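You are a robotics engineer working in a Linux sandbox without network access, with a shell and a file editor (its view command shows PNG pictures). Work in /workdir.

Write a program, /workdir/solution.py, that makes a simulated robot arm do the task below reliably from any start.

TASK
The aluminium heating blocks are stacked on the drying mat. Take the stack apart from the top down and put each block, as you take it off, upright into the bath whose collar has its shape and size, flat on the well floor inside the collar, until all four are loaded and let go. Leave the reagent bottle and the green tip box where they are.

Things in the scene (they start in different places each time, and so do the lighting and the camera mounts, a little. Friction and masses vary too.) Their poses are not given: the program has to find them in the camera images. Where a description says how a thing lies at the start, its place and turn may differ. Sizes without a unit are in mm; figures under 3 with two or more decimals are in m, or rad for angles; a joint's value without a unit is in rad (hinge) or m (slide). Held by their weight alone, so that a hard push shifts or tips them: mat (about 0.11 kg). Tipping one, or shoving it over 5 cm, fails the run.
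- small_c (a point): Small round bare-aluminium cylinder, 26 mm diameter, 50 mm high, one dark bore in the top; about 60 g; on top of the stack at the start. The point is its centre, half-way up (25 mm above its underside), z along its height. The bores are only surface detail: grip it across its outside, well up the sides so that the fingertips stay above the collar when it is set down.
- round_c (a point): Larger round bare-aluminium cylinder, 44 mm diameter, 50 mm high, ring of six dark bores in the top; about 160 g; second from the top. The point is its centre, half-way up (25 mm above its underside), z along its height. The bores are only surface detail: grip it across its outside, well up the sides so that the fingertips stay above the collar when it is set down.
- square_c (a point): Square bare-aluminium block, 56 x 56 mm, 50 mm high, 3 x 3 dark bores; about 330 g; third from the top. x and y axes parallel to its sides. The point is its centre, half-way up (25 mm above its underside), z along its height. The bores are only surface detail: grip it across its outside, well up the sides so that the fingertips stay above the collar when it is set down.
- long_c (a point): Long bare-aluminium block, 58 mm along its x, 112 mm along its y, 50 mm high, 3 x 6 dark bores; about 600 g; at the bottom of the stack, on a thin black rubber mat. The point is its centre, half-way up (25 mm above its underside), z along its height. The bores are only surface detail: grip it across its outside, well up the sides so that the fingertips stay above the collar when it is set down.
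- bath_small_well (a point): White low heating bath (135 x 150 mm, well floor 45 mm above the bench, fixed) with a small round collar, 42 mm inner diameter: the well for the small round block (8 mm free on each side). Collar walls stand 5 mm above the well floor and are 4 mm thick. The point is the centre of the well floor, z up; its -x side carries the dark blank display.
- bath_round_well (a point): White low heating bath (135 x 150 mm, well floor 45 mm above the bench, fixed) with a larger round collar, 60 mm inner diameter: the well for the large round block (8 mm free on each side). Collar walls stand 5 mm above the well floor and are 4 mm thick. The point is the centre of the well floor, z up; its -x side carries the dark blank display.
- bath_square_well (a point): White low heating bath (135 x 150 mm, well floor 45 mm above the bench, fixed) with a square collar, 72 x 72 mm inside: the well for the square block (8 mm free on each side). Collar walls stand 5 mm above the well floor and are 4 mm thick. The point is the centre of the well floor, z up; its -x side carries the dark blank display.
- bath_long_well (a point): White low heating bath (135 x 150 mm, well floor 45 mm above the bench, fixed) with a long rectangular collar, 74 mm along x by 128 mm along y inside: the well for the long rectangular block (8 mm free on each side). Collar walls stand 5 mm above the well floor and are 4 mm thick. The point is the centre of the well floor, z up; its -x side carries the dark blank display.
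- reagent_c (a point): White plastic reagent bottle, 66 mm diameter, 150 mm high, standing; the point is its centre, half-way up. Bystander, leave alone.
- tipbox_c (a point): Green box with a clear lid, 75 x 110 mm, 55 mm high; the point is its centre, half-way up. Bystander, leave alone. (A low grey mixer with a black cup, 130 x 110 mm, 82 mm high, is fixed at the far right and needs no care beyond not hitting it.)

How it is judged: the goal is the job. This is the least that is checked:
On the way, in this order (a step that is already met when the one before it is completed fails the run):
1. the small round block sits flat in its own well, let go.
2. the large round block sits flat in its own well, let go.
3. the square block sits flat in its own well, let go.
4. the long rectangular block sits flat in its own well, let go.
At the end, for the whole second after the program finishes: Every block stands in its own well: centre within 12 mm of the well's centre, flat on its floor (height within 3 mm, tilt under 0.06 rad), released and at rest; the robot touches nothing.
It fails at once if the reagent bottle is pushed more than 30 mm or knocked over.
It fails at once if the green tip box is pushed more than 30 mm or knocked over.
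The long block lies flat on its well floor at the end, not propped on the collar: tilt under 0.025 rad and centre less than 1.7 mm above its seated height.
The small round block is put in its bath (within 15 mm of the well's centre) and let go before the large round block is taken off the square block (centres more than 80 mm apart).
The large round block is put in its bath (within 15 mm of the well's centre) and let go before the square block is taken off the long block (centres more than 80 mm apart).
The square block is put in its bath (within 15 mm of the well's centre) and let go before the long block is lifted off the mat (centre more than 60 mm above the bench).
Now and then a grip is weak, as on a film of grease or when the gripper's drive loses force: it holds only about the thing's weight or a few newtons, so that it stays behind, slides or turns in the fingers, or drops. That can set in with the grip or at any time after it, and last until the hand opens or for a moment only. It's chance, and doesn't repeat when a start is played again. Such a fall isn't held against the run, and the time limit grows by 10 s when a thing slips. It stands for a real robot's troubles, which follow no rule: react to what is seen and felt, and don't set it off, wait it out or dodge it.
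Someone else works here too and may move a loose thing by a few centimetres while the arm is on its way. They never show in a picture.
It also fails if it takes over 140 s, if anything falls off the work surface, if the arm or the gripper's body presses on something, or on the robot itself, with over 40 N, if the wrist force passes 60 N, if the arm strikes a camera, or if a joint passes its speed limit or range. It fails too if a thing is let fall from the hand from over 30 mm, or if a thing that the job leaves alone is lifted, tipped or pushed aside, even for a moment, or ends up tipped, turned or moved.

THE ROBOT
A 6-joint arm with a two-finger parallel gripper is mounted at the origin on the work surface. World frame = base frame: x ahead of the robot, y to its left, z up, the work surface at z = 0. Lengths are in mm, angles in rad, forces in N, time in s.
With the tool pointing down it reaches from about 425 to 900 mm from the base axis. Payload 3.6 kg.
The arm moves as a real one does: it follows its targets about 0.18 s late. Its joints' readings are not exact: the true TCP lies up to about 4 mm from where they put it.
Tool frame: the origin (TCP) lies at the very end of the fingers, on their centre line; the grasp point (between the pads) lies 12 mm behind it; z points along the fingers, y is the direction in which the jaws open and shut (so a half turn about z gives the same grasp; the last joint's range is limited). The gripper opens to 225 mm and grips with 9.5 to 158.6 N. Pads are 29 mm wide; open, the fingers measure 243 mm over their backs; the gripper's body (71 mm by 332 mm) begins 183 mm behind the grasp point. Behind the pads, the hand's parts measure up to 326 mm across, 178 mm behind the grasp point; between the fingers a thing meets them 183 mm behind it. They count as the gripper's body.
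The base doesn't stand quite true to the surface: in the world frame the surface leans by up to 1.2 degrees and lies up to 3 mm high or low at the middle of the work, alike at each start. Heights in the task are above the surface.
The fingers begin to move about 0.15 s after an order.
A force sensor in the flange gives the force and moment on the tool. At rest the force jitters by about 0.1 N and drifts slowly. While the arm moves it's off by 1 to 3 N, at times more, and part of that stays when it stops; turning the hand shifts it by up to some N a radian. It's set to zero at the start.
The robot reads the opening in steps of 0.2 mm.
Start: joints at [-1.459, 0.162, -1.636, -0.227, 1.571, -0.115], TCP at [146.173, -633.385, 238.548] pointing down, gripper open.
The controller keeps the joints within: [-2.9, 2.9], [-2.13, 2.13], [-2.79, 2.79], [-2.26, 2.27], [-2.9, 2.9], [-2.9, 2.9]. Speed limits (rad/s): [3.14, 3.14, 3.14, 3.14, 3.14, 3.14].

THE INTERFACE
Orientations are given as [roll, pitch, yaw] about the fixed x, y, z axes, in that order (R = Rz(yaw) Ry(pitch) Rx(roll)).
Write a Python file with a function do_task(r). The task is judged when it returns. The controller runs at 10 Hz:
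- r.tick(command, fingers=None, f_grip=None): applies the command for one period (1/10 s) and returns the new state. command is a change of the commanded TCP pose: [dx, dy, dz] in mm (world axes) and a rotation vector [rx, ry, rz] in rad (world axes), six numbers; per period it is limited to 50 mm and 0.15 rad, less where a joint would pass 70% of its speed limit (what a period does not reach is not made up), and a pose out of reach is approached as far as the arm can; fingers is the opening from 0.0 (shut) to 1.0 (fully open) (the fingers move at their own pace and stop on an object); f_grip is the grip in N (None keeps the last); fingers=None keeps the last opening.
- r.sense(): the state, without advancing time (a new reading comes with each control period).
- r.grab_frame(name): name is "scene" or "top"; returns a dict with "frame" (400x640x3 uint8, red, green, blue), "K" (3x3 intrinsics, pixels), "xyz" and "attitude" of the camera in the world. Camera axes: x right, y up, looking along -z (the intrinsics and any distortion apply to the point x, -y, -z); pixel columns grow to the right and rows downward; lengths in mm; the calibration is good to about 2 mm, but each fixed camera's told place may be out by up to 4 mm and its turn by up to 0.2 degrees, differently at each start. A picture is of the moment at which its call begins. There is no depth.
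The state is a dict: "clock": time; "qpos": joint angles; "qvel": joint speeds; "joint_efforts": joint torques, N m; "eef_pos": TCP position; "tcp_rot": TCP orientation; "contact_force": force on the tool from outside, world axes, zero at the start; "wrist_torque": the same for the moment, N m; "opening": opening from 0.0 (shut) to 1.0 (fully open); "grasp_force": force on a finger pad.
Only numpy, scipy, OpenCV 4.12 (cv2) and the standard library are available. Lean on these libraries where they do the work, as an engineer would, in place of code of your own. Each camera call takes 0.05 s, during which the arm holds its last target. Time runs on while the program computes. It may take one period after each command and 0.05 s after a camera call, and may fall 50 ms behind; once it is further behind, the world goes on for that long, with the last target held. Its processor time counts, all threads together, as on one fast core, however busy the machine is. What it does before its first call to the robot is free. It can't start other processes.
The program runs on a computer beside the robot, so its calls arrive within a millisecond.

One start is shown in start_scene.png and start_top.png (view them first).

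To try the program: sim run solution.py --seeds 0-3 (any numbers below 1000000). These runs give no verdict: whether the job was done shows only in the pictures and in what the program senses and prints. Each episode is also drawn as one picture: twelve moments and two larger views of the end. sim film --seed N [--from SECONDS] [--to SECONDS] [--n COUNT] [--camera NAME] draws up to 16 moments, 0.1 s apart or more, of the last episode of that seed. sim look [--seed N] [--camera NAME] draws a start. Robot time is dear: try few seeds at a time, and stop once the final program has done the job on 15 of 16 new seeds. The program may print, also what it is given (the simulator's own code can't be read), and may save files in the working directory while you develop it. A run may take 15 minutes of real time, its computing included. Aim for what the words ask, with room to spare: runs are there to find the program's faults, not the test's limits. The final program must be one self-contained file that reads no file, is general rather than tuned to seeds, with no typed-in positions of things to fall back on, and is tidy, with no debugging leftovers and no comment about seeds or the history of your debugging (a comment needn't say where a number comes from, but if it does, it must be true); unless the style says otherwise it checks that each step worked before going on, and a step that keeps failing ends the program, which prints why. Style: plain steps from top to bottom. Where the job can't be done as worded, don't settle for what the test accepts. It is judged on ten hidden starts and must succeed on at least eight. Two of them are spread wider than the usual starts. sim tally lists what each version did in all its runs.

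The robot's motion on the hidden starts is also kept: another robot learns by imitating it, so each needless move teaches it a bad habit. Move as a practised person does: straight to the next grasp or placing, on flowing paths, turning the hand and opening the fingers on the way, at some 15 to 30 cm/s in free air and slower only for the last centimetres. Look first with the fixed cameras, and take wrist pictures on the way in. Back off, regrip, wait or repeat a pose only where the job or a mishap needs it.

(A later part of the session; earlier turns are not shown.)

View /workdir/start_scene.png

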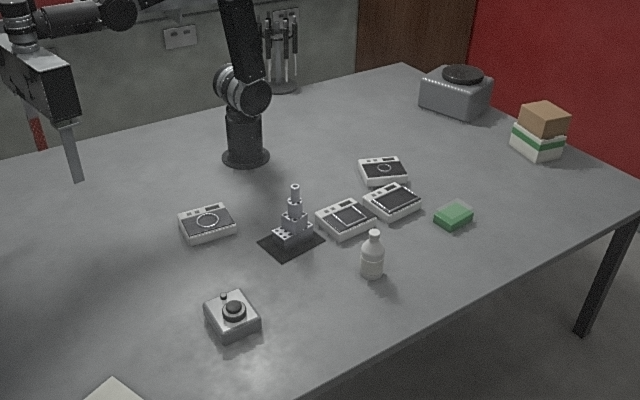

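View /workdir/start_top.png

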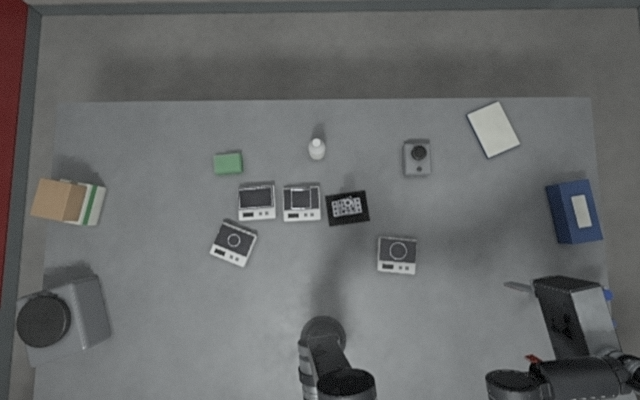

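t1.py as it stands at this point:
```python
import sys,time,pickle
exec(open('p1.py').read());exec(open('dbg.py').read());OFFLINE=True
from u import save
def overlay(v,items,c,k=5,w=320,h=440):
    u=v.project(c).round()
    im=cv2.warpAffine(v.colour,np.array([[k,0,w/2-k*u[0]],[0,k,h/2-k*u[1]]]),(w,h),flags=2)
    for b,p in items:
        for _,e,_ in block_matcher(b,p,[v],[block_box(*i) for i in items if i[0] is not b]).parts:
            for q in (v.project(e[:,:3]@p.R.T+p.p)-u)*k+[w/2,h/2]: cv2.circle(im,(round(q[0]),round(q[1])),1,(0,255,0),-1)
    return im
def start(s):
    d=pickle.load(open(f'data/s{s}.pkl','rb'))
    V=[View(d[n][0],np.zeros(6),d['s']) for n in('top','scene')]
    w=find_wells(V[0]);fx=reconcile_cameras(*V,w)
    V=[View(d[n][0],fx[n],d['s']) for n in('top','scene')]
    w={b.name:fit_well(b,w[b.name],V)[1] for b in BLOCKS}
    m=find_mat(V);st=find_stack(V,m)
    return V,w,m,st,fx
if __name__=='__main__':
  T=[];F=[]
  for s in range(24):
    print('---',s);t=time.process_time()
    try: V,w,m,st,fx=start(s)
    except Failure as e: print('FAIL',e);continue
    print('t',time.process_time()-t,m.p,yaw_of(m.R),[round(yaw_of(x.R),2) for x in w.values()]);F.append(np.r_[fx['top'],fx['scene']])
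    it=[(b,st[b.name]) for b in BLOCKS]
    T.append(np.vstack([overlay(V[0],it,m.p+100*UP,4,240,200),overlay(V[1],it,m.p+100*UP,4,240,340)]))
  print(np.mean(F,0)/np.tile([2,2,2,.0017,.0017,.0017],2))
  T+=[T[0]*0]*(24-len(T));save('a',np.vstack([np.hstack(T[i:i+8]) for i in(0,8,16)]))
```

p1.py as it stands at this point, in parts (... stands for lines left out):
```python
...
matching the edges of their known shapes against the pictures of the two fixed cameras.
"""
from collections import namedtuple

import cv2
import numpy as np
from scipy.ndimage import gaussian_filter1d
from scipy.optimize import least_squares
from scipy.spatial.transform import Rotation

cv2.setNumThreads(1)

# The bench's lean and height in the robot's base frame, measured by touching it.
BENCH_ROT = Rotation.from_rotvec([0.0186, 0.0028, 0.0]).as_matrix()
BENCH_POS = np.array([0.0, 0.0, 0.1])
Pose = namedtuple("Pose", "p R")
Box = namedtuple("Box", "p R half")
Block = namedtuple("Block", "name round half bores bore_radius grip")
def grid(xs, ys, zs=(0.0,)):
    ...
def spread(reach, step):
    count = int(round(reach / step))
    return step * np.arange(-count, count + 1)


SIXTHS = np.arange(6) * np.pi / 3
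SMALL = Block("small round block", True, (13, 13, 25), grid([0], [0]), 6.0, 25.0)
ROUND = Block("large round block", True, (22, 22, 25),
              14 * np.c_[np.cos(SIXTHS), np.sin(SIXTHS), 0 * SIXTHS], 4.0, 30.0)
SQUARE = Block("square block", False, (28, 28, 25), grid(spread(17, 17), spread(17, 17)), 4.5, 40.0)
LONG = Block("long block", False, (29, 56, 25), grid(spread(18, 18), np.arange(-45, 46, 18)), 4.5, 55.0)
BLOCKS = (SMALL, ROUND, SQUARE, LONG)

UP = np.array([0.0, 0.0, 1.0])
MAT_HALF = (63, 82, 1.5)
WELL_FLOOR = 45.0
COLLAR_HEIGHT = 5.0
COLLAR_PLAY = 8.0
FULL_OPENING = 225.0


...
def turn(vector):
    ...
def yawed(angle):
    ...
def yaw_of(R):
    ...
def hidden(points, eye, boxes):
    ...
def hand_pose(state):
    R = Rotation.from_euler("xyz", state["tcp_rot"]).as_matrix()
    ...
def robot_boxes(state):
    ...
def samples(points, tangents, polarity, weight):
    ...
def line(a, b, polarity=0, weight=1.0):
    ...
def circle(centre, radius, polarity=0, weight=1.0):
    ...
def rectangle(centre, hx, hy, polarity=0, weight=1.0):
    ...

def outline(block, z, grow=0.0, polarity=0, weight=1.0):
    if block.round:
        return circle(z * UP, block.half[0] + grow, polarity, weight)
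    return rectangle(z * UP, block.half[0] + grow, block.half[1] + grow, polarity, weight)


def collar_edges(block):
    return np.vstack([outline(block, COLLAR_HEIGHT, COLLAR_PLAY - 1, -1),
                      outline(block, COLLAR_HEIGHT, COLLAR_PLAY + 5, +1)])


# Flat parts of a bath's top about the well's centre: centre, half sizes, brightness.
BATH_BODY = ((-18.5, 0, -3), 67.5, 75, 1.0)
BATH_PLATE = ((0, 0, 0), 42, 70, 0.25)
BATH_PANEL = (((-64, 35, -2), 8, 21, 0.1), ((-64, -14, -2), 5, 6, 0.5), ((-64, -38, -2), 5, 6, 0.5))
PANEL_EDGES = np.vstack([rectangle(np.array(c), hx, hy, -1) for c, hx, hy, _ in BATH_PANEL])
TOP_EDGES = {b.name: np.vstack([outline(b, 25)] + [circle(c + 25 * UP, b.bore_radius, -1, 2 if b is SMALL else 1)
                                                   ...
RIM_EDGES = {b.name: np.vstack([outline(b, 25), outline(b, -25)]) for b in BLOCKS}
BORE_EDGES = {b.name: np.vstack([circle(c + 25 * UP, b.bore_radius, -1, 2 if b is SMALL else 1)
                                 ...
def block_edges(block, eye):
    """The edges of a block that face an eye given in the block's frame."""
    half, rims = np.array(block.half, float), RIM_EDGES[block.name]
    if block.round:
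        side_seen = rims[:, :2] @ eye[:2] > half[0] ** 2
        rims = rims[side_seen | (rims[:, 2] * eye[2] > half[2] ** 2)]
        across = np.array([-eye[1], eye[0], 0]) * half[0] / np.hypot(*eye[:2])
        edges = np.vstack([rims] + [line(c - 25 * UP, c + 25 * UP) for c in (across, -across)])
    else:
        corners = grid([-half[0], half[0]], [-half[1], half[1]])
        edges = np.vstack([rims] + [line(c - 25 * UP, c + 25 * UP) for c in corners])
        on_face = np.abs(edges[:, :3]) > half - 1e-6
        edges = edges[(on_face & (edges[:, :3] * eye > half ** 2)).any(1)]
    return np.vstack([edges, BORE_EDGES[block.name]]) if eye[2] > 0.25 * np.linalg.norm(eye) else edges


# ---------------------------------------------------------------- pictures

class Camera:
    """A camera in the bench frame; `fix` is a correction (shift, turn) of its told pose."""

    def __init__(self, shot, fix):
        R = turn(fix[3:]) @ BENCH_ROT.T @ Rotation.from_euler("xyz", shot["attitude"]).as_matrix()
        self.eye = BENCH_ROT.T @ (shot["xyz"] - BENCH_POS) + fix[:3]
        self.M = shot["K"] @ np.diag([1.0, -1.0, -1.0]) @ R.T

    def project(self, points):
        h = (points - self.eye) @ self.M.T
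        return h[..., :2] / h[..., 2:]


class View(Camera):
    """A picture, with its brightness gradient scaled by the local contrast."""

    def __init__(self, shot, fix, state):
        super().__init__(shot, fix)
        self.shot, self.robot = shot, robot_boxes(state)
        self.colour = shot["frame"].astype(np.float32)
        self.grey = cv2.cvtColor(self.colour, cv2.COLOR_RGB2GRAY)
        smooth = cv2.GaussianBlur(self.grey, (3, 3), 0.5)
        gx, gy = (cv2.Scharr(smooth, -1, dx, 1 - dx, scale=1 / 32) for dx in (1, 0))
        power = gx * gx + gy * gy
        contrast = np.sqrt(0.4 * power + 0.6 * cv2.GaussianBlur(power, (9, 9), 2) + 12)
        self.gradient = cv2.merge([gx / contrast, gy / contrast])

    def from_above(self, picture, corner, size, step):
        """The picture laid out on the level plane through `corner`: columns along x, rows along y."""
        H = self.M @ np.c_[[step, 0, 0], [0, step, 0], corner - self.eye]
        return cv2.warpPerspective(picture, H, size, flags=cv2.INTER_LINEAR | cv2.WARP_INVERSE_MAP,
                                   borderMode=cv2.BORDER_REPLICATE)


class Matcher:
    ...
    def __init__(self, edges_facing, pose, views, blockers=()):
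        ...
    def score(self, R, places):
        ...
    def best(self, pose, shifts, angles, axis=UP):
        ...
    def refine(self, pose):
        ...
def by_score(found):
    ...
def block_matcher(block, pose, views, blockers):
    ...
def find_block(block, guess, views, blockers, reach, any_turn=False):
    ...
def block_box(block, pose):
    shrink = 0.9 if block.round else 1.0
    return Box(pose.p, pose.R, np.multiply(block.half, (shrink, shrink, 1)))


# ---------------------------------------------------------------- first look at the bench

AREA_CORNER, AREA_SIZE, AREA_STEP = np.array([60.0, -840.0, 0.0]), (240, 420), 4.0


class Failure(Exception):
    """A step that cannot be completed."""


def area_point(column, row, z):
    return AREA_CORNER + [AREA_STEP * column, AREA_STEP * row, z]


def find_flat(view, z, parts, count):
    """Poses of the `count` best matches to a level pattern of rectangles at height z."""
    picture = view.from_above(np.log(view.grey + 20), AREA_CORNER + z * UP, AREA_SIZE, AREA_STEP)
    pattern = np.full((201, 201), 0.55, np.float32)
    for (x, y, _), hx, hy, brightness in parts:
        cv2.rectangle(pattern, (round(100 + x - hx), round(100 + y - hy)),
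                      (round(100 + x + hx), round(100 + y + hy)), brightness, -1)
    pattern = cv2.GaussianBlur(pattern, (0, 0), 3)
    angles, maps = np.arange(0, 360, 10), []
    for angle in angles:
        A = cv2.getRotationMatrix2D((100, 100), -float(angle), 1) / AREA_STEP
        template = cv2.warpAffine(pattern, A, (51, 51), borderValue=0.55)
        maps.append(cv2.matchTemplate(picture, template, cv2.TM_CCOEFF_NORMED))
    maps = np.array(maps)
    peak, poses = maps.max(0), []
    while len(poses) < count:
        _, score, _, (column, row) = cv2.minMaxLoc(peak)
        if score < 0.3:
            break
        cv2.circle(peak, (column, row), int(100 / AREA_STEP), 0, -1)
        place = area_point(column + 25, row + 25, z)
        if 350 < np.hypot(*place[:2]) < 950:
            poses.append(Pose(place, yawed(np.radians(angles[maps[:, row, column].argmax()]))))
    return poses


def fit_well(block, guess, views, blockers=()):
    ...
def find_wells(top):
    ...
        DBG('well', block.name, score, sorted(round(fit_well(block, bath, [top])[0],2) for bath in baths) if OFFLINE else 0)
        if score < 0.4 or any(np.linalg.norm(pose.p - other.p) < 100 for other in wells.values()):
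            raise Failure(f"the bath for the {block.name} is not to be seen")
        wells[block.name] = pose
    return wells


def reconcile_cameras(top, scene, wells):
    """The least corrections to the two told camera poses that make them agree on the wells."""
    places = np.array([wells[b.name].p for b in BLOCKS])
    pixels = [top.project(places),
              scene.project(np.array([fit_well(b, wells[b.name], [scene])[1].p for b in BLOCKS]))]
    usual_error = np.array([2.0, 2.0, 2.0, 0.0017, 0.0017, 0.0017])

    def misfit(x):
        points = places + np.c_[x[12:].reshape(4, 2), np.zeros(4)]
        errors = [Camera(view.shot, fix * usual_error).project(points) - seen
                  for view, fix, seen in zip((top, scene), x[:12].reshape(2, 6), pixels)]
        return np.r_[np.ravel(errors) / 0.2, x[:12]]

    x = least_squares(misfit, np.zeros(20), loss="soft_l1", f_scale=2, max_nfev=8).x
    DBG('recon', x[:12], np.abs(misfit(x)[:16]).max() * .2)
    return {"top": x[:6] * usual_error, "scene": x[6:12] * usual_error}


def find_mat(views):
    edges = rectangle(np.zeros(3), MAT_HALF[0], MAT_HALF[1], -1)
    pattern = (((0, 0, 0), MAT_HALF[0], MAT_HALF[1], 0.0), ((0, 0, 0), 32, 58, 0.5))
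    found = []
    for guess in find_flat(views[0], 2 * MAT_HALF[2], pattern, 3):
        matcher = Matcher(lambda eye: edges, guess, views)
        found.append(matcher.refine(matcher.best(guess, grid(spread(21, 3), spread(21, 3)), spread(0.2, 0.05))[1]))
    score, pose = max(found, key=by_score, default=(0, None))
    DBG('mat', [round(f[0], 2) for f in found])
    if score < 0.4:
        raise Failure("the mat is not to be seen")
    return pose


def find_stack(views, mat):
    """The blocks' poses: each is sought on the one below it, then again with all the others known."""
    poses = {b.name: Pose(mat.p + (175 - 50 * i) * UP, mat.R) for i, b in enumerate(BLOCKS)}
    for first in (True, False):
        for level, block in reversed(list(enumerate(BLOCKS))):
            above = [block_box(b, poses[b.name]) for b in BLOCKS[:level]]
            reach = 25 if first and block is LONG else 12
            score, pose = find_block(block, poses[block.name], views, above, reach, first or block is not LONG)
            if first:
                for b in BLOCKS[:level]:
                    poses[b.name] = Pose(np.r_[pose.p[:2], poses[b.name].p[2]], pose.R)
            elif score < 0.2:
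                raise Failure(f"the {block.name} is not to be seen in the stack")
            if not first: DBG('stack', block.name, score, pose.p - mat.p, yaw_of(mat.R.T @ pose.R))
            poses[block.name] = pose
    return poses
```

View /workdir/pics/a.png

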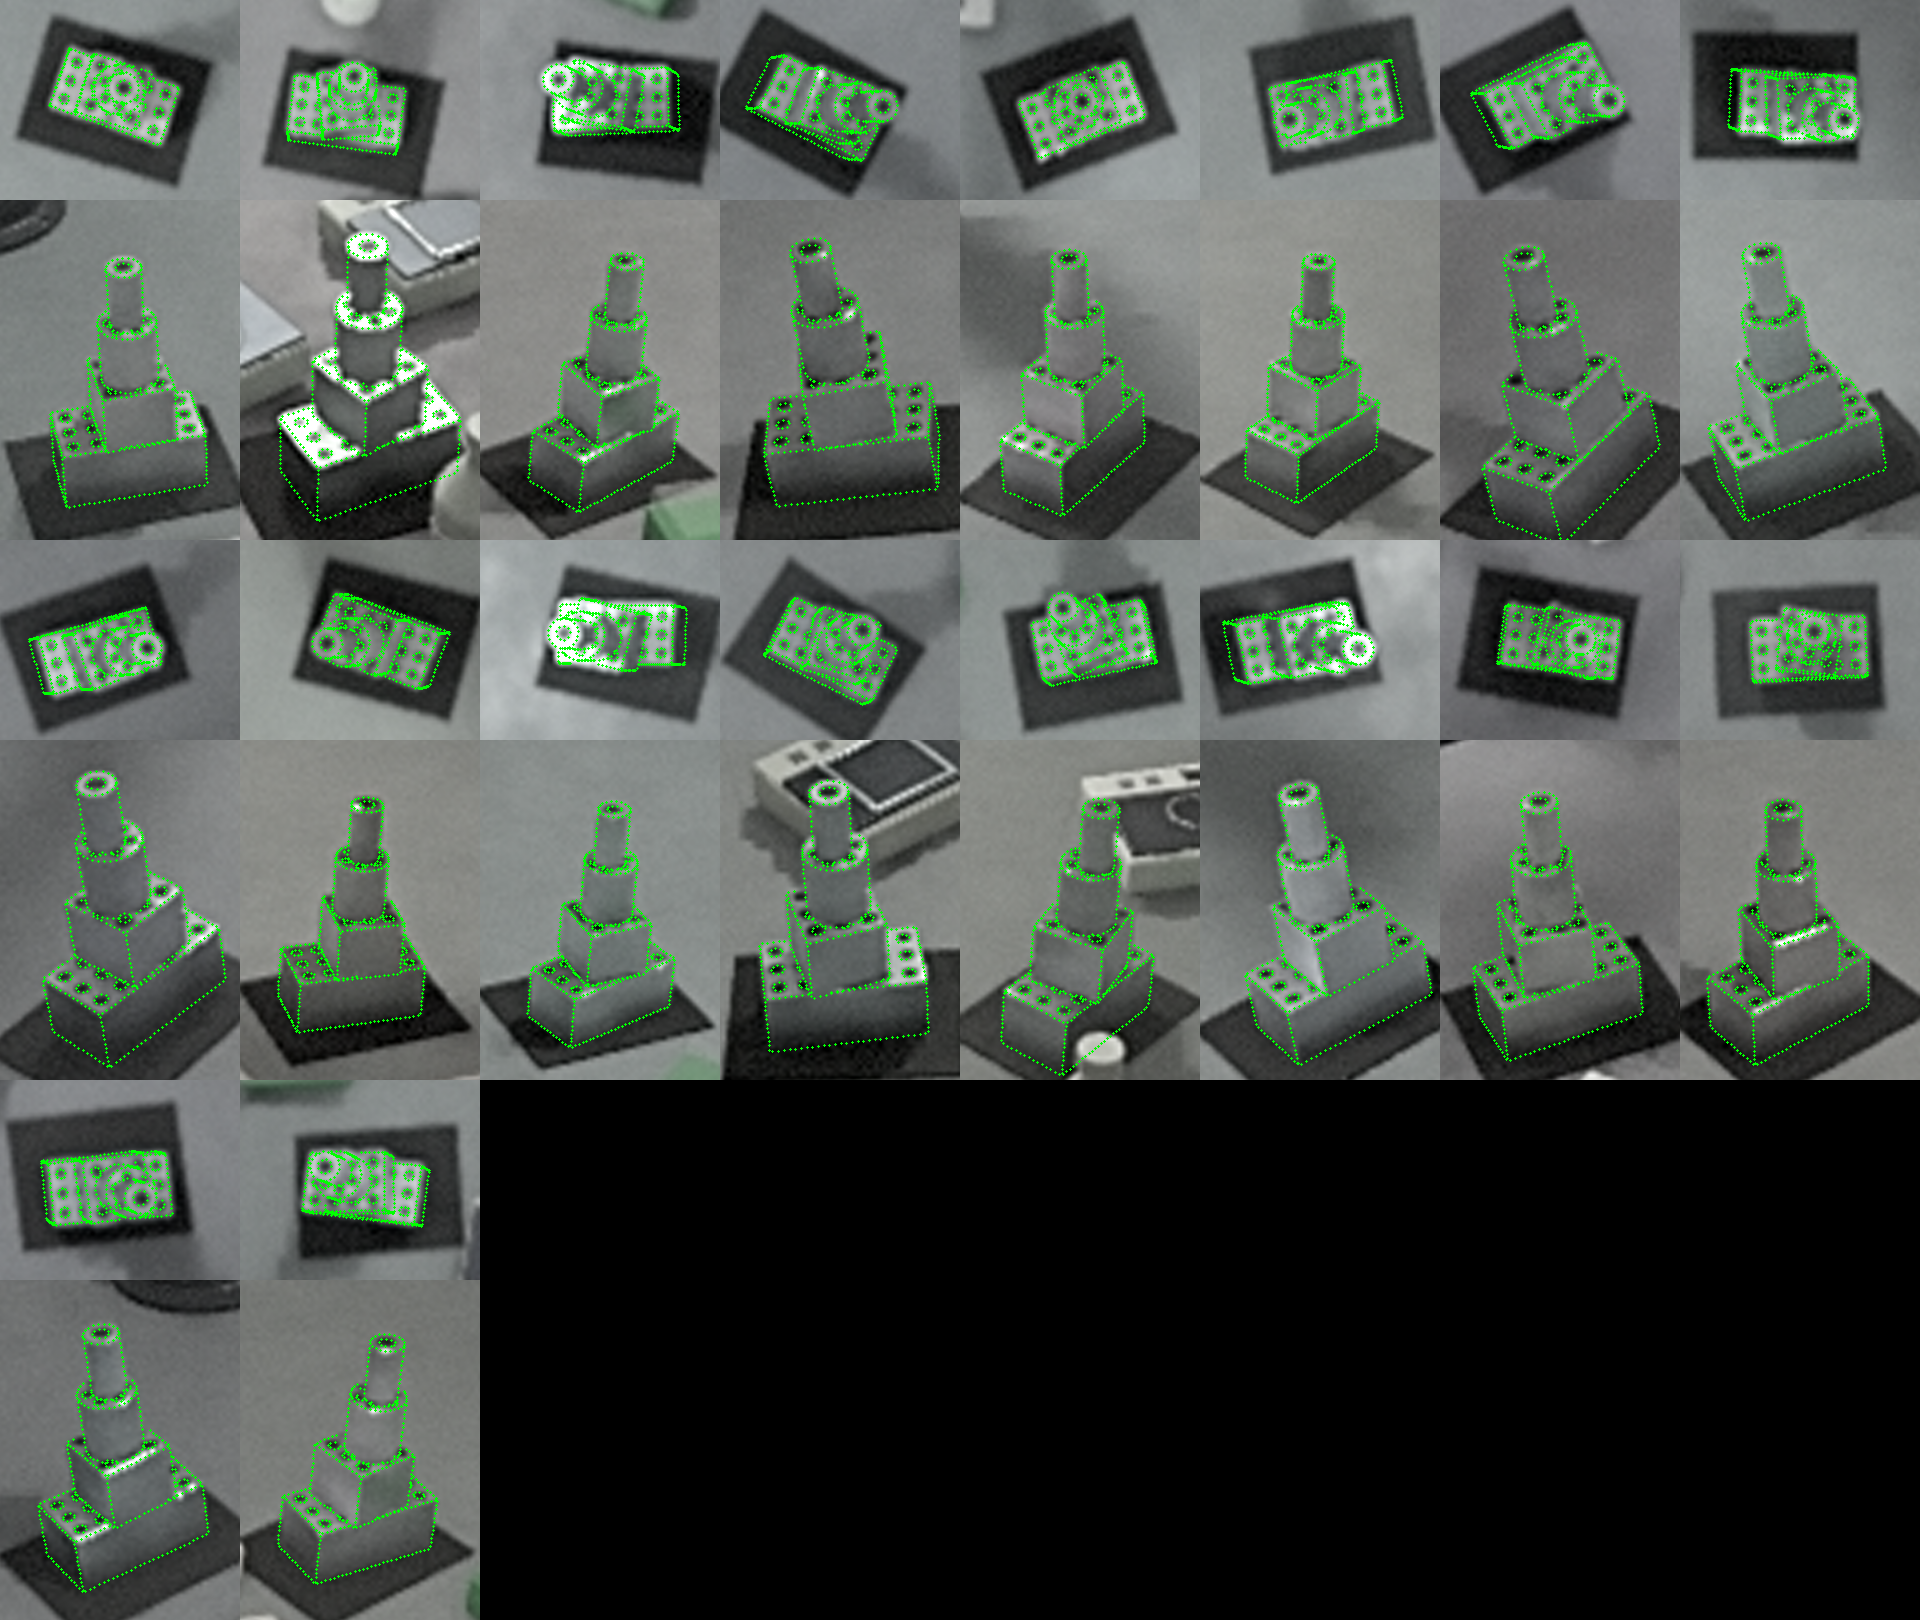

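```bash
cd /workdir; cat > t2.py <<'E'
exec(open('t1.py').read().split("if __name__")[0])
DBG=lambda *a:0;OFFLINE=False
T=[]
for s in(5,9,12,14,15,16):
    d=pickle.load(open(f'data/s{s}.pkl','rb'));T.append(cv2.resize(d['top'][0]['frame'][120:300,160:480],None,fx=3,fy=3,interpolation=2))
save('a',np.vstack([np.hstack(T[i:i+2]) for i in(0,2,4)]))
D=[]
for s in range(24):
    try:D.append(start(s))
    except Failure:pass
def ev(b,e,vi):
    r=[]
    for V,w,m,st,fx in D:
        M=Matcher(lambda eye:e,st[b.name],[V[i] for i in vi],[block_box(o,st[o.name]) for o in BLOCKS[:[x.name for x in BLOCKS].index(b.name)]]);r.append(M.refine(st[b.name])[0])
    return round(float(np.mean(r)),3)
for b in BLOCKS[1:]:
    print(b.name,[(k,ev(b,np.vstack([circle(c*k+25*UP,b.bore_radius,-1) for c in b.bores]),(0,1))) for k in(.85,.9,.95,1,1.03,1.06,1.1)])
for b in BLOCKS:
    print(b.name,'rad',[(k,ev(b,np.vstack([circle(c+25*UP,k,-1) for c in b.bores]),(0,1))) for k in(3,3.5,4,4.5,5,6,7)])
    print(' grow',[(k,ev(b,outline(b,25,k),(0,1))) for k in(-1,0,1,2)])
    print(' dz',np.median([block_matcher(b,st[b.name],V,[block_box(o,st[o.name]) for o in BLOCKS if o is not b]).best(st[b.name],grid(spread(2,.4),spread(2,.4),spread(3,.3)),[0])[1].p[2]-st[b.name].p[2] for V,w,m,st,fx in D]))
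for c,hx,hy,_ in BATH_PANEL+(BATH_PLATE,):
    e=rectangle(np.array(c),hx,hy,-1);G=grid(spread(3,.5),spread(3,.5),spread(4,.5));t=0
    for V,w,m,st,fx in D:
        for b in BLOCKS[:2]:
            p=w[b.name];p=Pose(Matcher(lambda _:collar_edges(b),p,V).refine(p)[1].p,p.R);t=t+Matcher(lambda _:e,p,V).score(p.R,p.p+G@p.R.T)
    print(c,G[t.argmax()],t.max()/2/len(D))
E
python3 t2.py
```

View /workdir/pics/a.png

```text
large round block [(0.85, 0.482), (0.9, 0.502), (0.95, 0.508), (1, 0.498), (1.03, 0.485), (1.06, 0.466), (1.1, 0.437)]
square block [(0.85, 0.407), (0.9, 0.458), (0.95, 0.505), (1, 0.557), (1.03, 0.584), (1.06, 0.597), (1.1, 0.607)]
long block [(0.85, 0.259), (0.9, 0.371), (0.95, 0.566), (1, 0.693), (1.03, 0.661), (1.06, 0.553), (1.1, 0.347)]
small round block rad [(3, 0.471), (3.5, 0.52), (4, 0.558), (4.5, 0.584), (5, 0.601), (6, 0.635), (7, 0.631)]
 grow [(-1, 0.378), (0, 0.416), (1, 0.448), (2, 0.433)]
 dz 0.9000000000000057
large round block rad [(3, 0.456), (3.5, 0.483), (4, 0.498), (4.5, 0.492), (5, 0.474), (6, 0.411), (7, 0.305)]
 grow [(-1, 0.294), (0, 0.305), (1, 0.32), (2, 0.322)]
 dz 1.5
square block rad [(3, 0.459), (3.5, 0.499), (4, 0.533), (4.5, 0.557), (5, 0.569), (6, 0.584), (7, 0.571)]
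 grow [(-1, 0.353), (0, 0.387), (1, 0.41), (2, 0.425)]
 dz 0.0
long block rad [(3, 0.601), (3.5, 0.65), (4, 0.682), (4.5, 0.693), (5, 0.685), (6, 0.62), (7, 0.494)]
 grow [(-1, 0.564), (0, 0.646), (1, 0.688), (2, 0.697)]
 dz 1.049999999999999
(-64, 35, -2) [-0.5  0.5 -1. ] 0.9108072466579262
(-64, -14, -2) [-1.  0. -1.] 0.6014158796055474
(-64, -38, -2) [-1.5 -1.5 -1. ] 0.6037397136105291
(0, 0, 0) [-0.5  0.  -2.5] 0.9291862288950438
```

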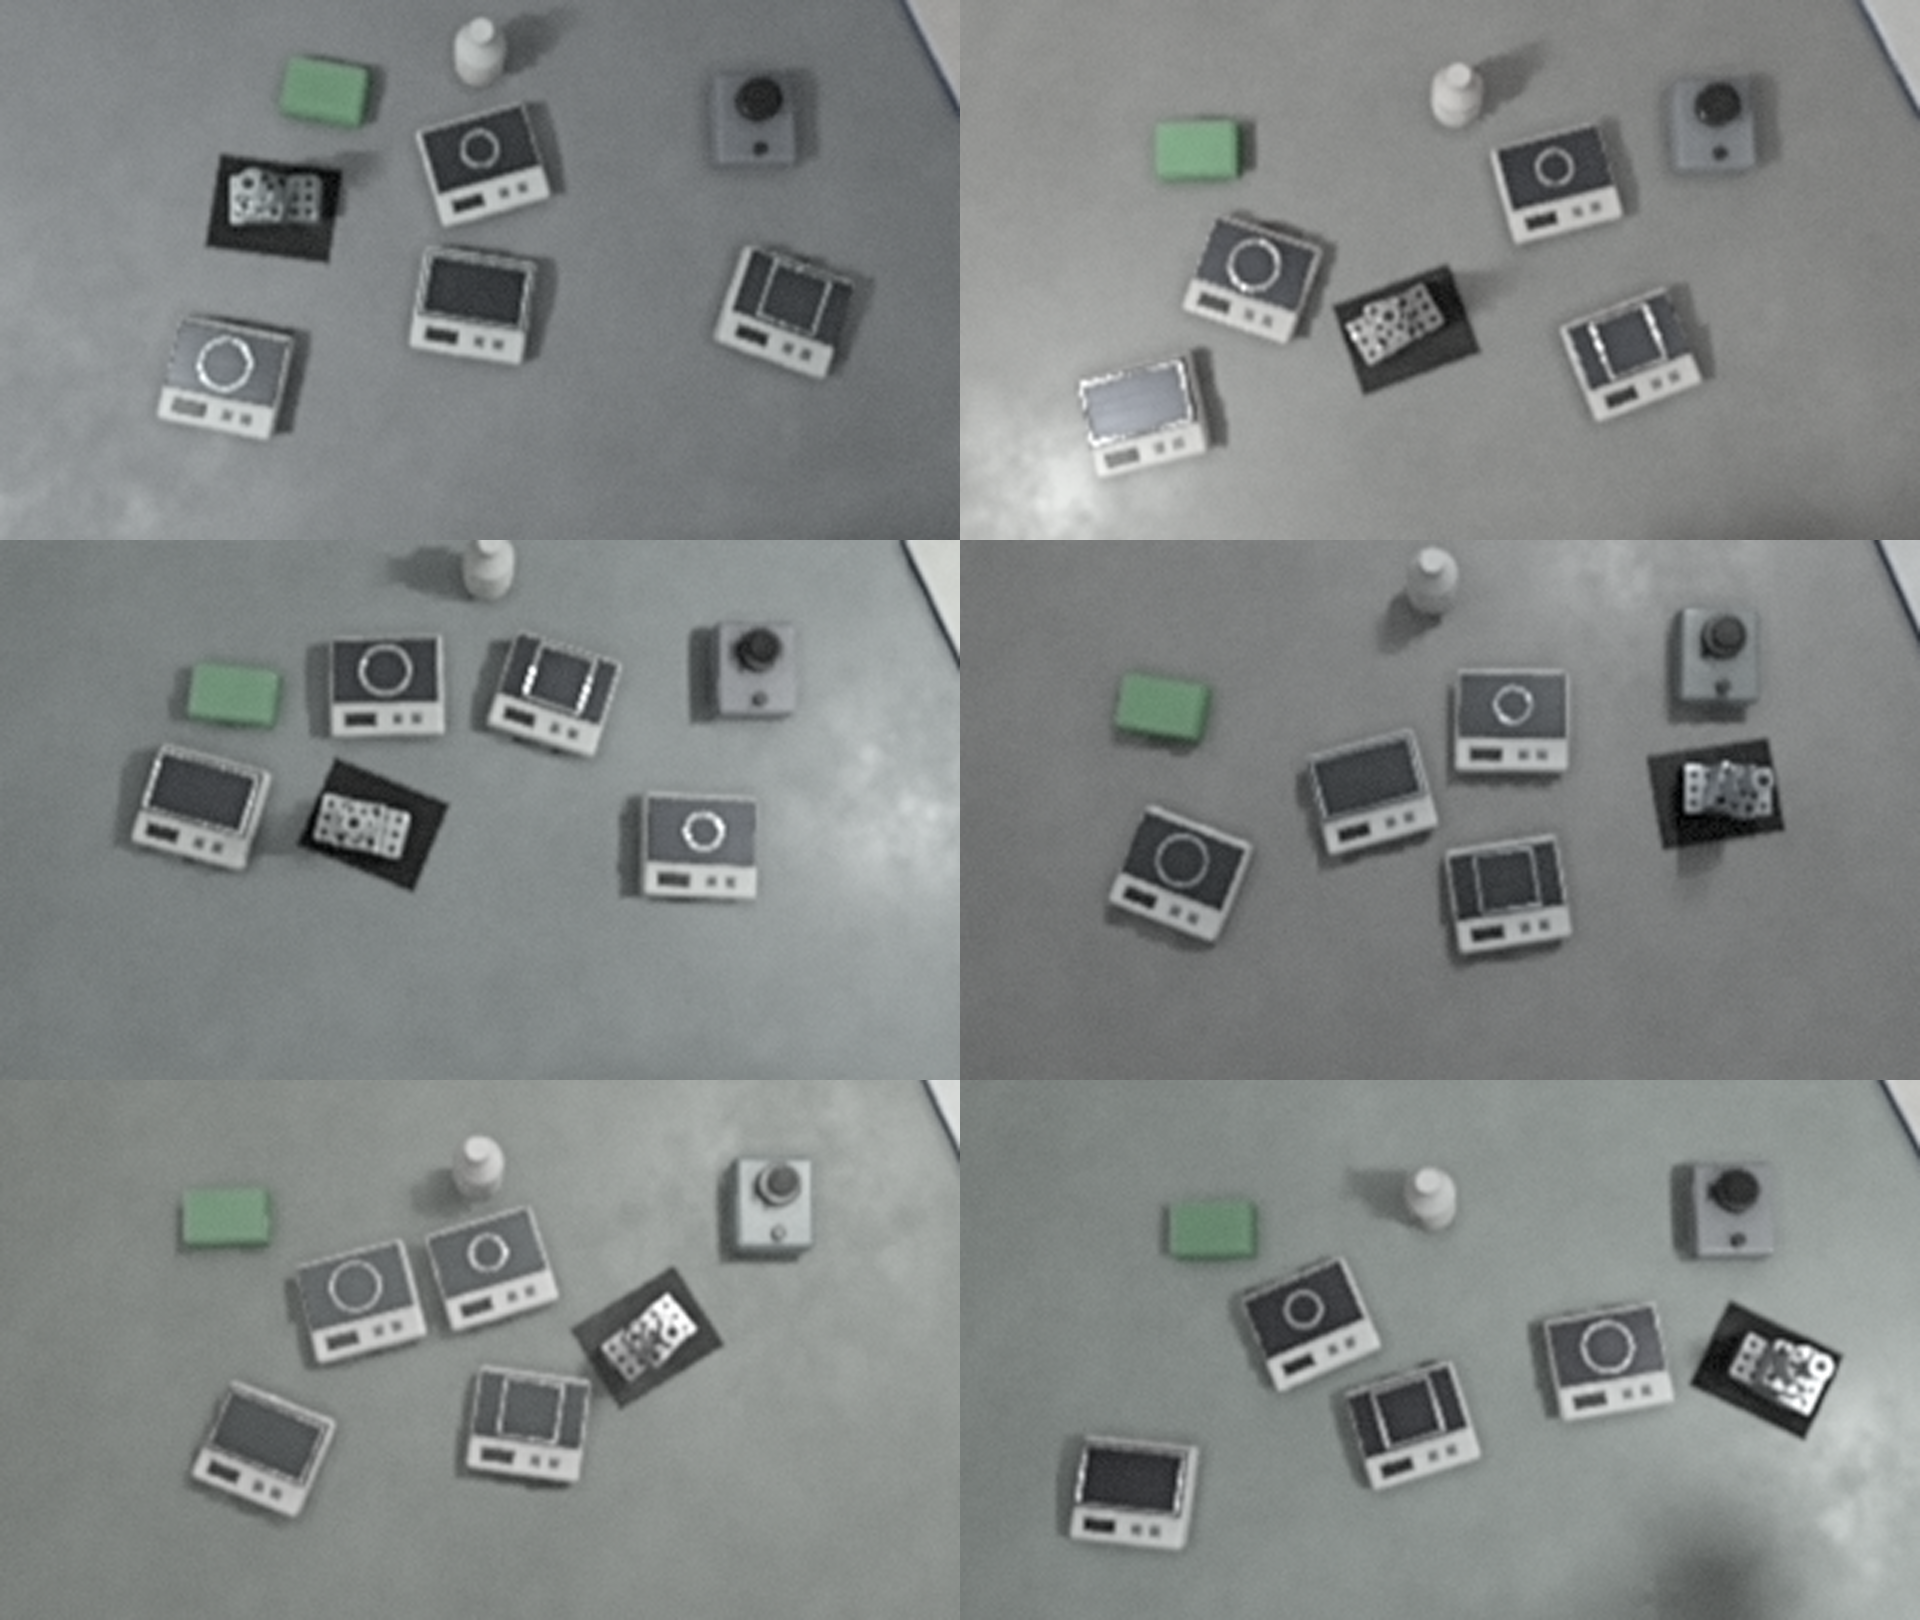

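```bash
cd /workdir; cat > ed.py <<'E'
import re
s=open('p1.py').read()
def rep(a,b):
    global s
    assert a in s,a
    s=s.replace(a,b)
def between(a,b,new):
    global s
    i=s.index(a);j=s.index(b,i) if b else len(s);s=s[:i]+new+s[j:]
rep("14 * np.c_","13 * np.c_");rep("grid(spread(17, 17), spread(17, 17)), 4.5","grid(spread(18.5, 18.5), spread(18.5, 18.5)), 5.5")
rep("import least_squares","import least_squares, linear_sum_assignment")
rep("MAT_HALF = (63, 82, 1.5)","MAT_HALF = (63, 82, 2)\nBOTTLE_HALF = (33, 33, 75)\nTIP_BOX_HALF = (37.5, 55, 27.5)")
between("def collar_edges","RIM_EDGES",'''def upright_sides(radius, low, high, eye):
    """The two lines that bound an upright cylinder as the eye sees it."""
    across = np.array([-eye[1], eye[0], 0]) * radius / np.hypot(*eye[:2])
    return [line(c + low * UP, c + high * UP) for c in (across, -across)]


def bottle_edges(eye):
    return np.vstack([CAP_EDGES] + upright_sides(BOTTLE_HALF[0], -145, -60, eye))


def well_edges(block):
    """A bath's edges with its collar, leaving out the collar's outside where it meets the plate's rim."""
    outside = outline(block, COLLAR_HEIGHT, COLLAR_PLAY + 5, +1)
    outside = outside[(np.abs(outside[:, :2]) < (38, 66)).all(1)]
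    return np.vstack([BATH_EDGES, outline(block, COLLAR_HEIGHT, COLLAR_PLAY - 1, -1), outside])


# The dark plate, the display and the two buttons of a bath, about the centre of its well.
BATH_EDGES = np.vstack([rectangle((-0.5, 0, -2.5), 42, 70, -1, 0.5), rectangle((-64.5, 35.5, -3), 8, 21, -1, 1.5),
                        rectangle((-65, -14, -3), 5, 6, -1, 1.5), rectangle((-65, -39.5, -3), 5, 6, -1, 1.5)])
MAT_EDGES = rectangle((0, 0, 0), MAT_HALF[0], MAT_HALF[1], -1)
CAP_EDGES = circle((0, 0, 0), 16, +1)
''')
between("        across = np.array([-eye[1], eye[0], 0]) * half[0]","    else:","        edges = np.vstack([rims] + upright_sides(half[0], -25, 25, eye))\n")
between("def find_flat","def reconcile",'''def find_flat(view, z, edges, angles, count):
    """Rough poses of the `count` best matches, anywhere within reach, of a level pattern at height z."""
    picture = view.from_above(view.grey, AREA_CORNER + z * UP, AREA_SIZE, AREA_STEP)
    gradient, mid, maps = scaled_gradient(picture), 28, []
    for angle in angles:
        points, tangents = edges[:, :3] @ yawed(angle).T, edges[:, 3:6] @ yawed(angle).T
        columns, rows = np.round(points[:, :2].T / AREA_STEP).astype(int) + mid
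        template = np.zeros((2 * mid + 1, 2 * mid + 1, 2), np.float32)
        np.add.at(template, (rows, columns), np.cross(UP, tangents)[:, :2] * edges[:, 6:7] * edges[:, 7:])
        maps.append(cv2.matchTemplate(gradient, template, cv2.TM_CCORR))
    maps = np.array(maps)
    peak, poses = maps.max(0), []
    while len(poses) < count and peak.max() > 0:
        column, row = cv2.minMaxLoc(peak)[3]
        cv2.circle(peak, (column, row), int(60 / AREA_STEP), 0, -1)
        place = area_point(column + mid, row + mid, z)
        if 350 < np.hypot(*place[:2]) < 1000:
            poses.append(Pose(place, yawed(angles[maps[:, row, column].argmax()])))
    return poses


def fit_near(edges_facing, guess, views):
    matcher = Matcher(edges_facing, guess, views)
    return matcher.refine(matcher.best(guess, grid(spread(12, 2), spread(12, 2)), spread(0.1, 0.05))[1])


def fit_well(block, guess, views):
    edges = well_edges(block)
    return fit_near(lambda eye: edges, guess, views)


def find_wells(top):
    """The pose of each block's well: the four best baths, shared out by their collars."""
    guesses = find_flat(top, WELL_FLOOR, BATH_EDGES, np.radians(np.arange(0, 360, 8)), 7)
    baths = sorted((fit_near(lambda eye: BATH_EDGES, guess, [top]) for guess in guesses), key=by_score)[-4:]
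    if len(baths) < 4 or baths[0][0] < 0.3:
        raise Failure("four baths are not to be seen")
    fits = [[fit_well(block, bath, [top]) for _, bath in baths] for block in BLOCKS]
    order = linear_sum_assignment([[score for score, _ in row] for row in fits], maximize=True)[1]
    if OFFLINE: DBG('baths', np.sort([fit_near(lambda eye: BATH_EDGES, g, [top])[0] for g in guesses])[-5:], np.array([row[i][0] - max(x[0] for j, x in enumerate(row) if j != i) for row, i in zip(fits, order)]))
    return {block.name: row[i][1] for block, row, i in zip(BLOCKS, fits, order)}


''')
rep("    DBG('recon', x[:12], ","    DBG('recon', np.abs(x[:12]).max(), ")
rep("(240, 420)","(260, 420)")
between("        smooth = cv2.Gauss","\n    def from_above","        self.gradient = scaled_gradient(self.grey)\n")
rep('class Camera:','''def scaled_gradient(grey):
    """The brightness gradient, scaled by the local contrast so that the lighting hardly matters."""
    smooth = cv2.GaussianBlur(grey, (3, 3), 0.5)
    gx, gy = (cv2.Scharr(smooth, -1, dx, 1 - dx, scale=1 / 32) for dx in (1, 0))
    power = gx * gx + gy * gy
    contrast = np.sqrt(0.4 * power + 0.6 * cv2.GaussianBlur(power, (9, 9), 2) + 12)
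    return cv2.merge([gx / contrast, gy / contrast])


class Camera:''')
rep('"""A picture, with its brightness gradient scaled by the local contrast."""','"""A picture, with its camera and the place of the robot when it was taken."""')
between("def find_mat",None,'''def find_mat(views):
    """The pose of the mat's top: the dark rectangle that has the long block on it."""
    found = []
    for guess in find_flat(views[0], 2 * MAT_HALF[2], MAT_EDGES, np.radians(np.arange(0, 180, 5)), 4):
        score, pose = fit_near(lambda eye: MAT_EDGES, guess, views)
        found.append((score + find_block(LONG, Pose(pose.p + 25 * UP, pose.R), views, [], 20)[0], pose))
    score, pose = max(found, key=by_score, default=(0, None))
    if OFFLINE: DBG('mat', np.array([f[0] for f in found]))
    if score < 0.6:
        raise Failure("the mat with the stack is not to be seen")
    return pose


def find_bottle(views):
    guesses = find_flat(views[0], 2 * BOTTLE_HALF[2], CAP_EDGES, [0.0], 8)
    score, pose = max((fit_near(bottle_edges, guess, views) for guess in guesses), key=by_score)
    if OFFLINE: DBG('bottle', np.array([fit_near(bottle_edges, g, views)[0] for g in guesses]), pose.p)
    return Box(pose.p - BOTTLE_HALF[2] * UP, np.eye(3), BOTTLE_HALF)


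def find_tip_box(top):
    """A list with the box round the green patch that is nearest the tip box in size, if there is one."""
    z = 2 * TIP_BOX_HALF[2] - 10
    red, green, blue = cv2.split(top.from_above(top.colour, AREA_CORNER + z * UP, AREA_SIZE, AREA_STEP))
    mask = (green > 1.12 * np.maximum(red, blue) + 4).astype(np.uint8)
    patches = cv2.findContours(mask, cv2.RETR_EXTERNAL, cv2.CHAIN_APPROX_SIMPLE)[0]
    if not patches:
        return []
    area = 4 * TIP_BOX_HALF[0] * TIP_BOX_HALF[1] / AREA_STEP ** 2
    centre, size, angle = cv2.minAreaRect(min(patches, key=lambda patch: abs(cv2.contourArea(patch) - area)))
    half = np.r_[np.multiply(size, AREA_STEP / 2) + 2, TIP_BOX_HALF[2]]
    return [Box(area_point(*centre, TIP_BOX_HALF[2]), yawed(np.radians(angle)), half)]


def find_stack(blocks, base, views, reach):
    """(score, pose) of each of the stacked blocks, the lowest of which is within `reach` of `base`.

    Each is sought on the one below it, and then again once it is known what the upper ones hide.
    """
    found = {}
    for _ in range(2):
        guess, within = base, reach
        for level, block in reversed(list(enumerate(blocks))):
            above = [block_box(b, found[b.name][1]) for b in blocks[:level] if b.name in found]
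            if block is blocks[-1] and found:
                guess, within = found[block.name][1], 20
            found[block.name] = find_block(block, guess, views, above, within, any_turn=True)
            pose = found[block.name][1]
            guess, within = Pose(pose.p + 50 * UP, pose.R), 0.7 * block.half[1]
    return found

''')
open('p1.py','w').write(s)
s=open('t1.py').read()
rep("st=find_stack(V,m)","st=find_stack(BLOCKS,Pose(m.p+25*UP,m.R),V,40);DBG(np.array([x[0] for x in st.values()]),np.diff([x[1].p[:2] for x in st.values()],axis=0).ravel());st={k:v[1] for k,v in st.items()};find_bottle(V);tb=find_tip_box(V[0])[0];DBG(tb.p,tb.half)")
rep(",m.p,yaw_of(m.R),[round(yaw_of(x.R),2) for x in w.values()]","")
open('t1.py','w').write(s)
E
python3 ed.py; python3 t1.py | tr '\n' ' ' | sed 's/---/\n/g'
```

```text

 0 baths [0.58 0.74 0.94 0.98 1.  ] [0.39 0.51 0.35 0.06] recon 1.911 0.358 mat [1.36 0.85 0.89 0.72] [0.68 0.36 0.28 0.53] [ 4.7  2.6  2.3 -1.2  1.  -1.1] bottle [0.96 0.22 0.16 0.16 0.17 0.22 0.14 0.26] [826.5  -8.5 150. ] [669.5  330.65  27.5 ] [39.52 55.37 27.5 ] t 1.2843749740000001 
 1 baths [0.59 0.74 0.8  0.92 1.01] [0.5  0.47 0.21 0.07] recon 0.827 0.12 mat [1.04 0.81 0.82 0.76] [0.58 0.34 0.36 0.59] [-0.5 -1.8  0.5 -2.5 -4.   0.2] bottle [0.89 0.31 0.2  0.18 0.15 0.23 0.23 0.22] [832.1 -45.1 150. ] [680.93 302.34  27.5 ] [56.99 37.56 27.5 ] t 1.245978398 
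 2 baths [0.58 0.84 0.96 1.   1.01] [0.39 0.52 0.31 0.07] recon 0.876 0.104 mat [1.16 0.4  0.73 0.72] [0.52 0.41 0.35 0.55] [-0.7  0.7  0.   3.  -0.9  2.9] bottle [0.75 0.29 0.16 0.21 0.16 0.18 0.18 0.1 ] [829.    7.5 150. ] [711.89 340.87  27.5 ] [56.28 31.81 27.5 ] t 1.2653284029999998 
 3 baths [0.54 0.79 0.92 1.   1.02] [0.4  0.52 0.31 0.04] recon 0.398 0.122 mat [1.21 0.76 0.69 0.61] [0.56 0.44 0.42 0.53] [ 0.   3.2 -0.7 -3.2  0.5 -2.2] bottle [0.78 0.18 0.19 0.17 0.14 0.21 0.24 0.26] [823.7  18.  150. ] [690.12 313.25  27.5 ] [36.82 52.79 27.5 ] t 1.2603286630000001 
 4 baths [0.55 0.62 0.83 1.   1.02] [ 0.47  0.51  0.24 -0.05] recon 1.406 0.137 mat [1.25 0.75 0.73 0.74] [0.61 0.43 0.29 0.56] [ 2.   1.4  1.3  3.   2.2 -3.8] bottle [0.85 0.15 0.28 0.29 0.2  0.18 0.2  0.21] [770.   15.8 150. ] [661.48 314.36  27.5 ] [54.89 35.38 27.5 ] t 1.2408906800000006 
 5 baths [0.57 0.77 0.84 0.9  1.01] [0.42 0.47 0.29 0.05] recon 1.0 0.115 mat [1.29 0.56 0.75 0.67] [0.32 0.25 0.18 0.19] [ -8.7 -37.2   0.3 -17.8  17.7  -6.2] bottle [0.92 0.28 0.17 0.24 0.21 0.21 0.14 0.16] [808.2 -18.9 150. ] [755.62 186.08  27.5 ] [55.74 38.09 27.5 ] t 1.2122853089999994 
 6 baths [0.58 0.63 0.86 1.   1.02] [ 0.42  0.55  0.26 -0.05] recon 0.534 0.145 mat [1.27 0.8  0.85 0.77] [0.38 0.34 0.34 0.51] [-2.2 -1.3  0.   2.  -1.3 -0.5] bottle [0.82 0.18 0.17 0.18 0.24 0.12 0.19 0.3 ] [824.2  20.7 150. ] [638.8  358.63  27.5 ] [38.28 54.11 27.5 ] t 1.2632651279999987 
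 7 baths [0.55 0.76 0.94 1.01 1.02] [ 0.4   0.55  0.28 -0.02] recon 0.845 0.101 mat [1.08 0.89 0.56 0.66] [0.37 0.42 0.37 0.47] [-33.4 -12.   -1.   -1.5  -1.3  -3. ] bottle [0.84 0.2  0.21 0.15 0.2  0.21 0.21 0.26] [771.3 -33.1 150. ] [616.49 468.89  27.5 ] [39.77 54.19 27.5 ] t 1.3175460609999998 
 8 baths [0.61 0.65 0.91 0.96 0.99] [0.39 0.53 0.34 0.05] recon 1.583 0.121 mat [1.19 0.62 0.69 0.81] [0.54 0.41 0.36 0.53] [ 0.4  1.6 -4.6 -1.1 -1.1  0.2] bottle [0.87 0.14 0.25 0.19 0.27 0.22 0.18 0.22] [802.2  28.  150. ] [664.  320.   27.5] [54.  38.  27.5] t 1.2715754980000007 
 9 baths [0.56 0.62 0.9  0.97 1.01] [ 0.41  0.5   0.28 -0.28] recon 0.727 0.114 mat [1.31 0.8  0.65 0.72] [0.65 0.34 0.36 0.52] [ 0.  -0.9 -0.3  2.5  4.3 -0.3] bottle [0.95 0.12 0.16 0.15 0.2  0.18 0.19 0.21] [766. -39. 150.] [700.  310.   27.5] [56.  38.  27.5] t 1.2843914390000002 
 10 baths [0.58 0.68 0.92 0.95 1.  ] [ 0.37  0.53  0.32 -0.01] recon 0.612 0.132 mat [1.17 0.84 0.83 0.68] [0.57 0.45 0.4  0.55] [-1.7  1.2 -1.8 -3.   0.7 -2.7] bottle [0.34 0.93 0.23 0.13 0.22 0.28 0.21 0.21] [743.5  10.2 150. ] [626.16 456.95  27.5 ] [31.65 53.4  27.5 ] t 1.221237468 
 11 baths [0.62 0.79 0.95 1.01 1.02] [0.38 0.52 0.32 0.06] recon 0.288 0.045 mat [1.4  0.8  0.71 0.69] [0.65 0.52 0.41 0.46] [ 4.3  3.5 -2.8 -3.  -2.8  2.5] bottle [0.92 0.21 0.31 0.15 0.17 0.2  0.17 0.25] [760.5 -48.  150. ] [729.15 471.88  27.5 ] [59.37 38.12 27.5 ] t 1.2867822129999986 
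 12 baths [0.62 0.81 0.94 1.   1.01] [0.38 0.52 0.31 0.08] recon 1.339 0.077 mat [1.3  0.78 0.48 0.49] [0.62 0.37 0.13 0.42] [ -1.8  -3.  -10.2  -9.3   8.1   5.1] bottle [0.88 0.21 0.17 0.24 0.2  0.2  0.22 0.24] [854.3 -26.3 150. ] [674.34 307.37  27.5 ] [54.94 37.03 27.5 ] t 1.2944074950000015 
 13 baths [0.56 0.75 0.88 0.99 1.  ] [0.4  0.53 0.3  0.08] recon 0.74 0.148 mat [1.14 0.86 0.64 0.75] [0.53 0.41 0.31 0.49] [-3.1  0.5 -1.8  2.   1.6 -3.6] bottle [0.86 0.12 0.16 0.15 0.19 0.2  0.22 0.17] [787.   20.5 150. ] [659.6 310.8  27.5] [29.73 31.52 27.5 ] t 1.2143406709999987 
 14 baths [0.59 0.82 0.96 1.01 1.02] [0.34 0.57 0.33 0.06] recon 0.434 0.104 mat [1.22 0.6  0.68 0.58] [0.55 0.5  0.35 0.53] [-5.9  3.2  6.7  0.2  1.5  3.2] bottle [0.82 0.22 0.18 0.21 0.19 0.24 0.26 0.19] [806.9   0.  150. ] [627.16 352.12  27.5 ] [57.44 39.05 27.5 ] t 1.231172003000001 
 15 baths [0.57 0.9  0.92 0.94 0.98] [0.34 0.48 0.29 0.13] recon 0.443 0.125 mat [1.33 0.72 0.73 0.46] [0.67 0.39 0.18 0.45] [-3.2  2.  -0.2 -3.8 -2.9 -0.7] bottle [0.83 0.17 0.2  0.2  0.15 0.12 0.22 0.25] [758.   12.9 150. ] [684.  348.   27.5] [54.  38.  27.5] t 1.2336064610000008 
 16 baths [0.57 0.88 0.97 1.   1.01] [0.38 0.53 0.32 0.08] recon 1.268 0.153 mat [1.21 0.73 0.62 0.52] [0.57 0.44 0.35 0.55] [ 1.8  0.7  3.2 -0.7 -5.5  0.3] bottle [0.82 0.26 0.2  0.16 0.21 0.22 0.27 0.21] [740.7  14.  150. ] [706.  308.   27.5] [54.  36.  27.5] t 1.2350252630000007 
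 17 baths [0.56 0.64 0.92 0.99 1.  ] [ 0.39  0.5   0.33 -0.05] recon 1.346 0.091 mat [1.35 0.75 0.75 0.72] [0.71 0.37 0.32 0.57] [-0.3 -1.7 -1.2  2.8  0.3 -1.4] bottle [0.97 0.24 0.22 0.22 0.28 0.22 0.21 0.16] [809.8  -6.  150. ] [638.  338.   27.5] [52.  36.  27.5] t 1.261628610999999 
 18 baths [0.61 0.67 0.87 1.   1.01] [0.42 0.5  0.28 0.02] recon 0.692 0.142 mat [1.09 0.85 0.85 0.58] [0.57 0.39 0.37 0.51] [-0.9  0.7 -0.7  1.8  5.7  1.2] bottle [0.84 0.2  0.17 0.29 0.21 0.22 0.1  0.22] [802.7  41.3 150. ] [686.4 368.8  27.5] [59.24 39.57 27.5 ] t 1.2088699660000017 
 19 baths [0.58 0.74 0.95 0.97 0.99] [0.36 0.51 0.33 0.06] recon 0.905 0.073 mat [1.18 0.65 0.66 0.49] [0.57 0.52 0.38 0.69] [ 4.   1.5 -0.9 -4.1  1.2  0.2] bottle [0.9  0.27 0.24 0.14 0.23 0.26 0.25 0.2 ] [811.8  26.  150. ] [640.98 361.75  27.5 ] [53.65 32.06 27.5 ] t 1.2176940149999993 
 20 baths [0.57 0.8  0.83 0.98 0.99] [0.45 0.5  0.26 0.17] recon 0.56 0.109 mat [1.41 0.85 0.6  0.34] [0.48 0.25 0.23 0.45] [ -4.5 -20.7   0.2  20.    3.2   0.5] bottle [0.89 0.15 0.32 0.18 0.2  0.15 0.24 0.12] [790.3   3.7 150. ] [661.2 302.4  27.5] [38.05 53.23 27.5 ] t 1.2997340699999995 
 21 baths [0.58 0.62 0.97 1.01 1.02] [ 0.34  0.51  0.32 -0.33] recon 0.724 0.679 mat [1.33 0.83 0.75 0.43] [0.62 0.37 0.33 0.56] [ 2.1  0.2  0.5 -0.3  2.  -3.2] bottle [0.79 0.26 0.11 0.27 0.29 0.2  0.22 0.07] [792.    4.5 150. ] [720.8 388.4  27.5] [18.99 25.26 27.5 ] t 1.2479564630000013 
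 22 baths [0.55 0.71 0.96 0.98 0.99] [0.35 0.54 0.37 0.04] recon 0.66 0.092 mat [1.38 0.53 0.55 0.41] [0.53 0.41 0.35 0.54] [ 4.1 -1.1 -1.1  2.7 -1.8  2. ] bottle [0.79 0.23 0.23 0.16 0.16 0.15 0.13 0.25] [764.7   2.  150. ] [673.33 340.73  27.5 ] [37.22 55.13 27.5 ] t 1.2346506270000006 
 23 baths [0.59 0.72 0.95 0.98 0.99] [0.36 0.54 0.36 0.  ] recon 0.686 0.094 mat [1.22 0.78 0.36 0.62] [0.65 0.44 0.32 0.46] [ 2.5 -2.8  1.6  3.   3.   1.6] bottle [0.76 0.18 0.18 0.21 0.22 0.3  0.17 0.28] [802.7 -31.5 150. ] [672.  336.   27.5] [54.  38.  27.5] t 1.2446893080000017 [-0.    0.03 -0.01  0.06  0.02  0.11 -0.05 -0.02  0.05 -0.19  0.12 -0.06]
```

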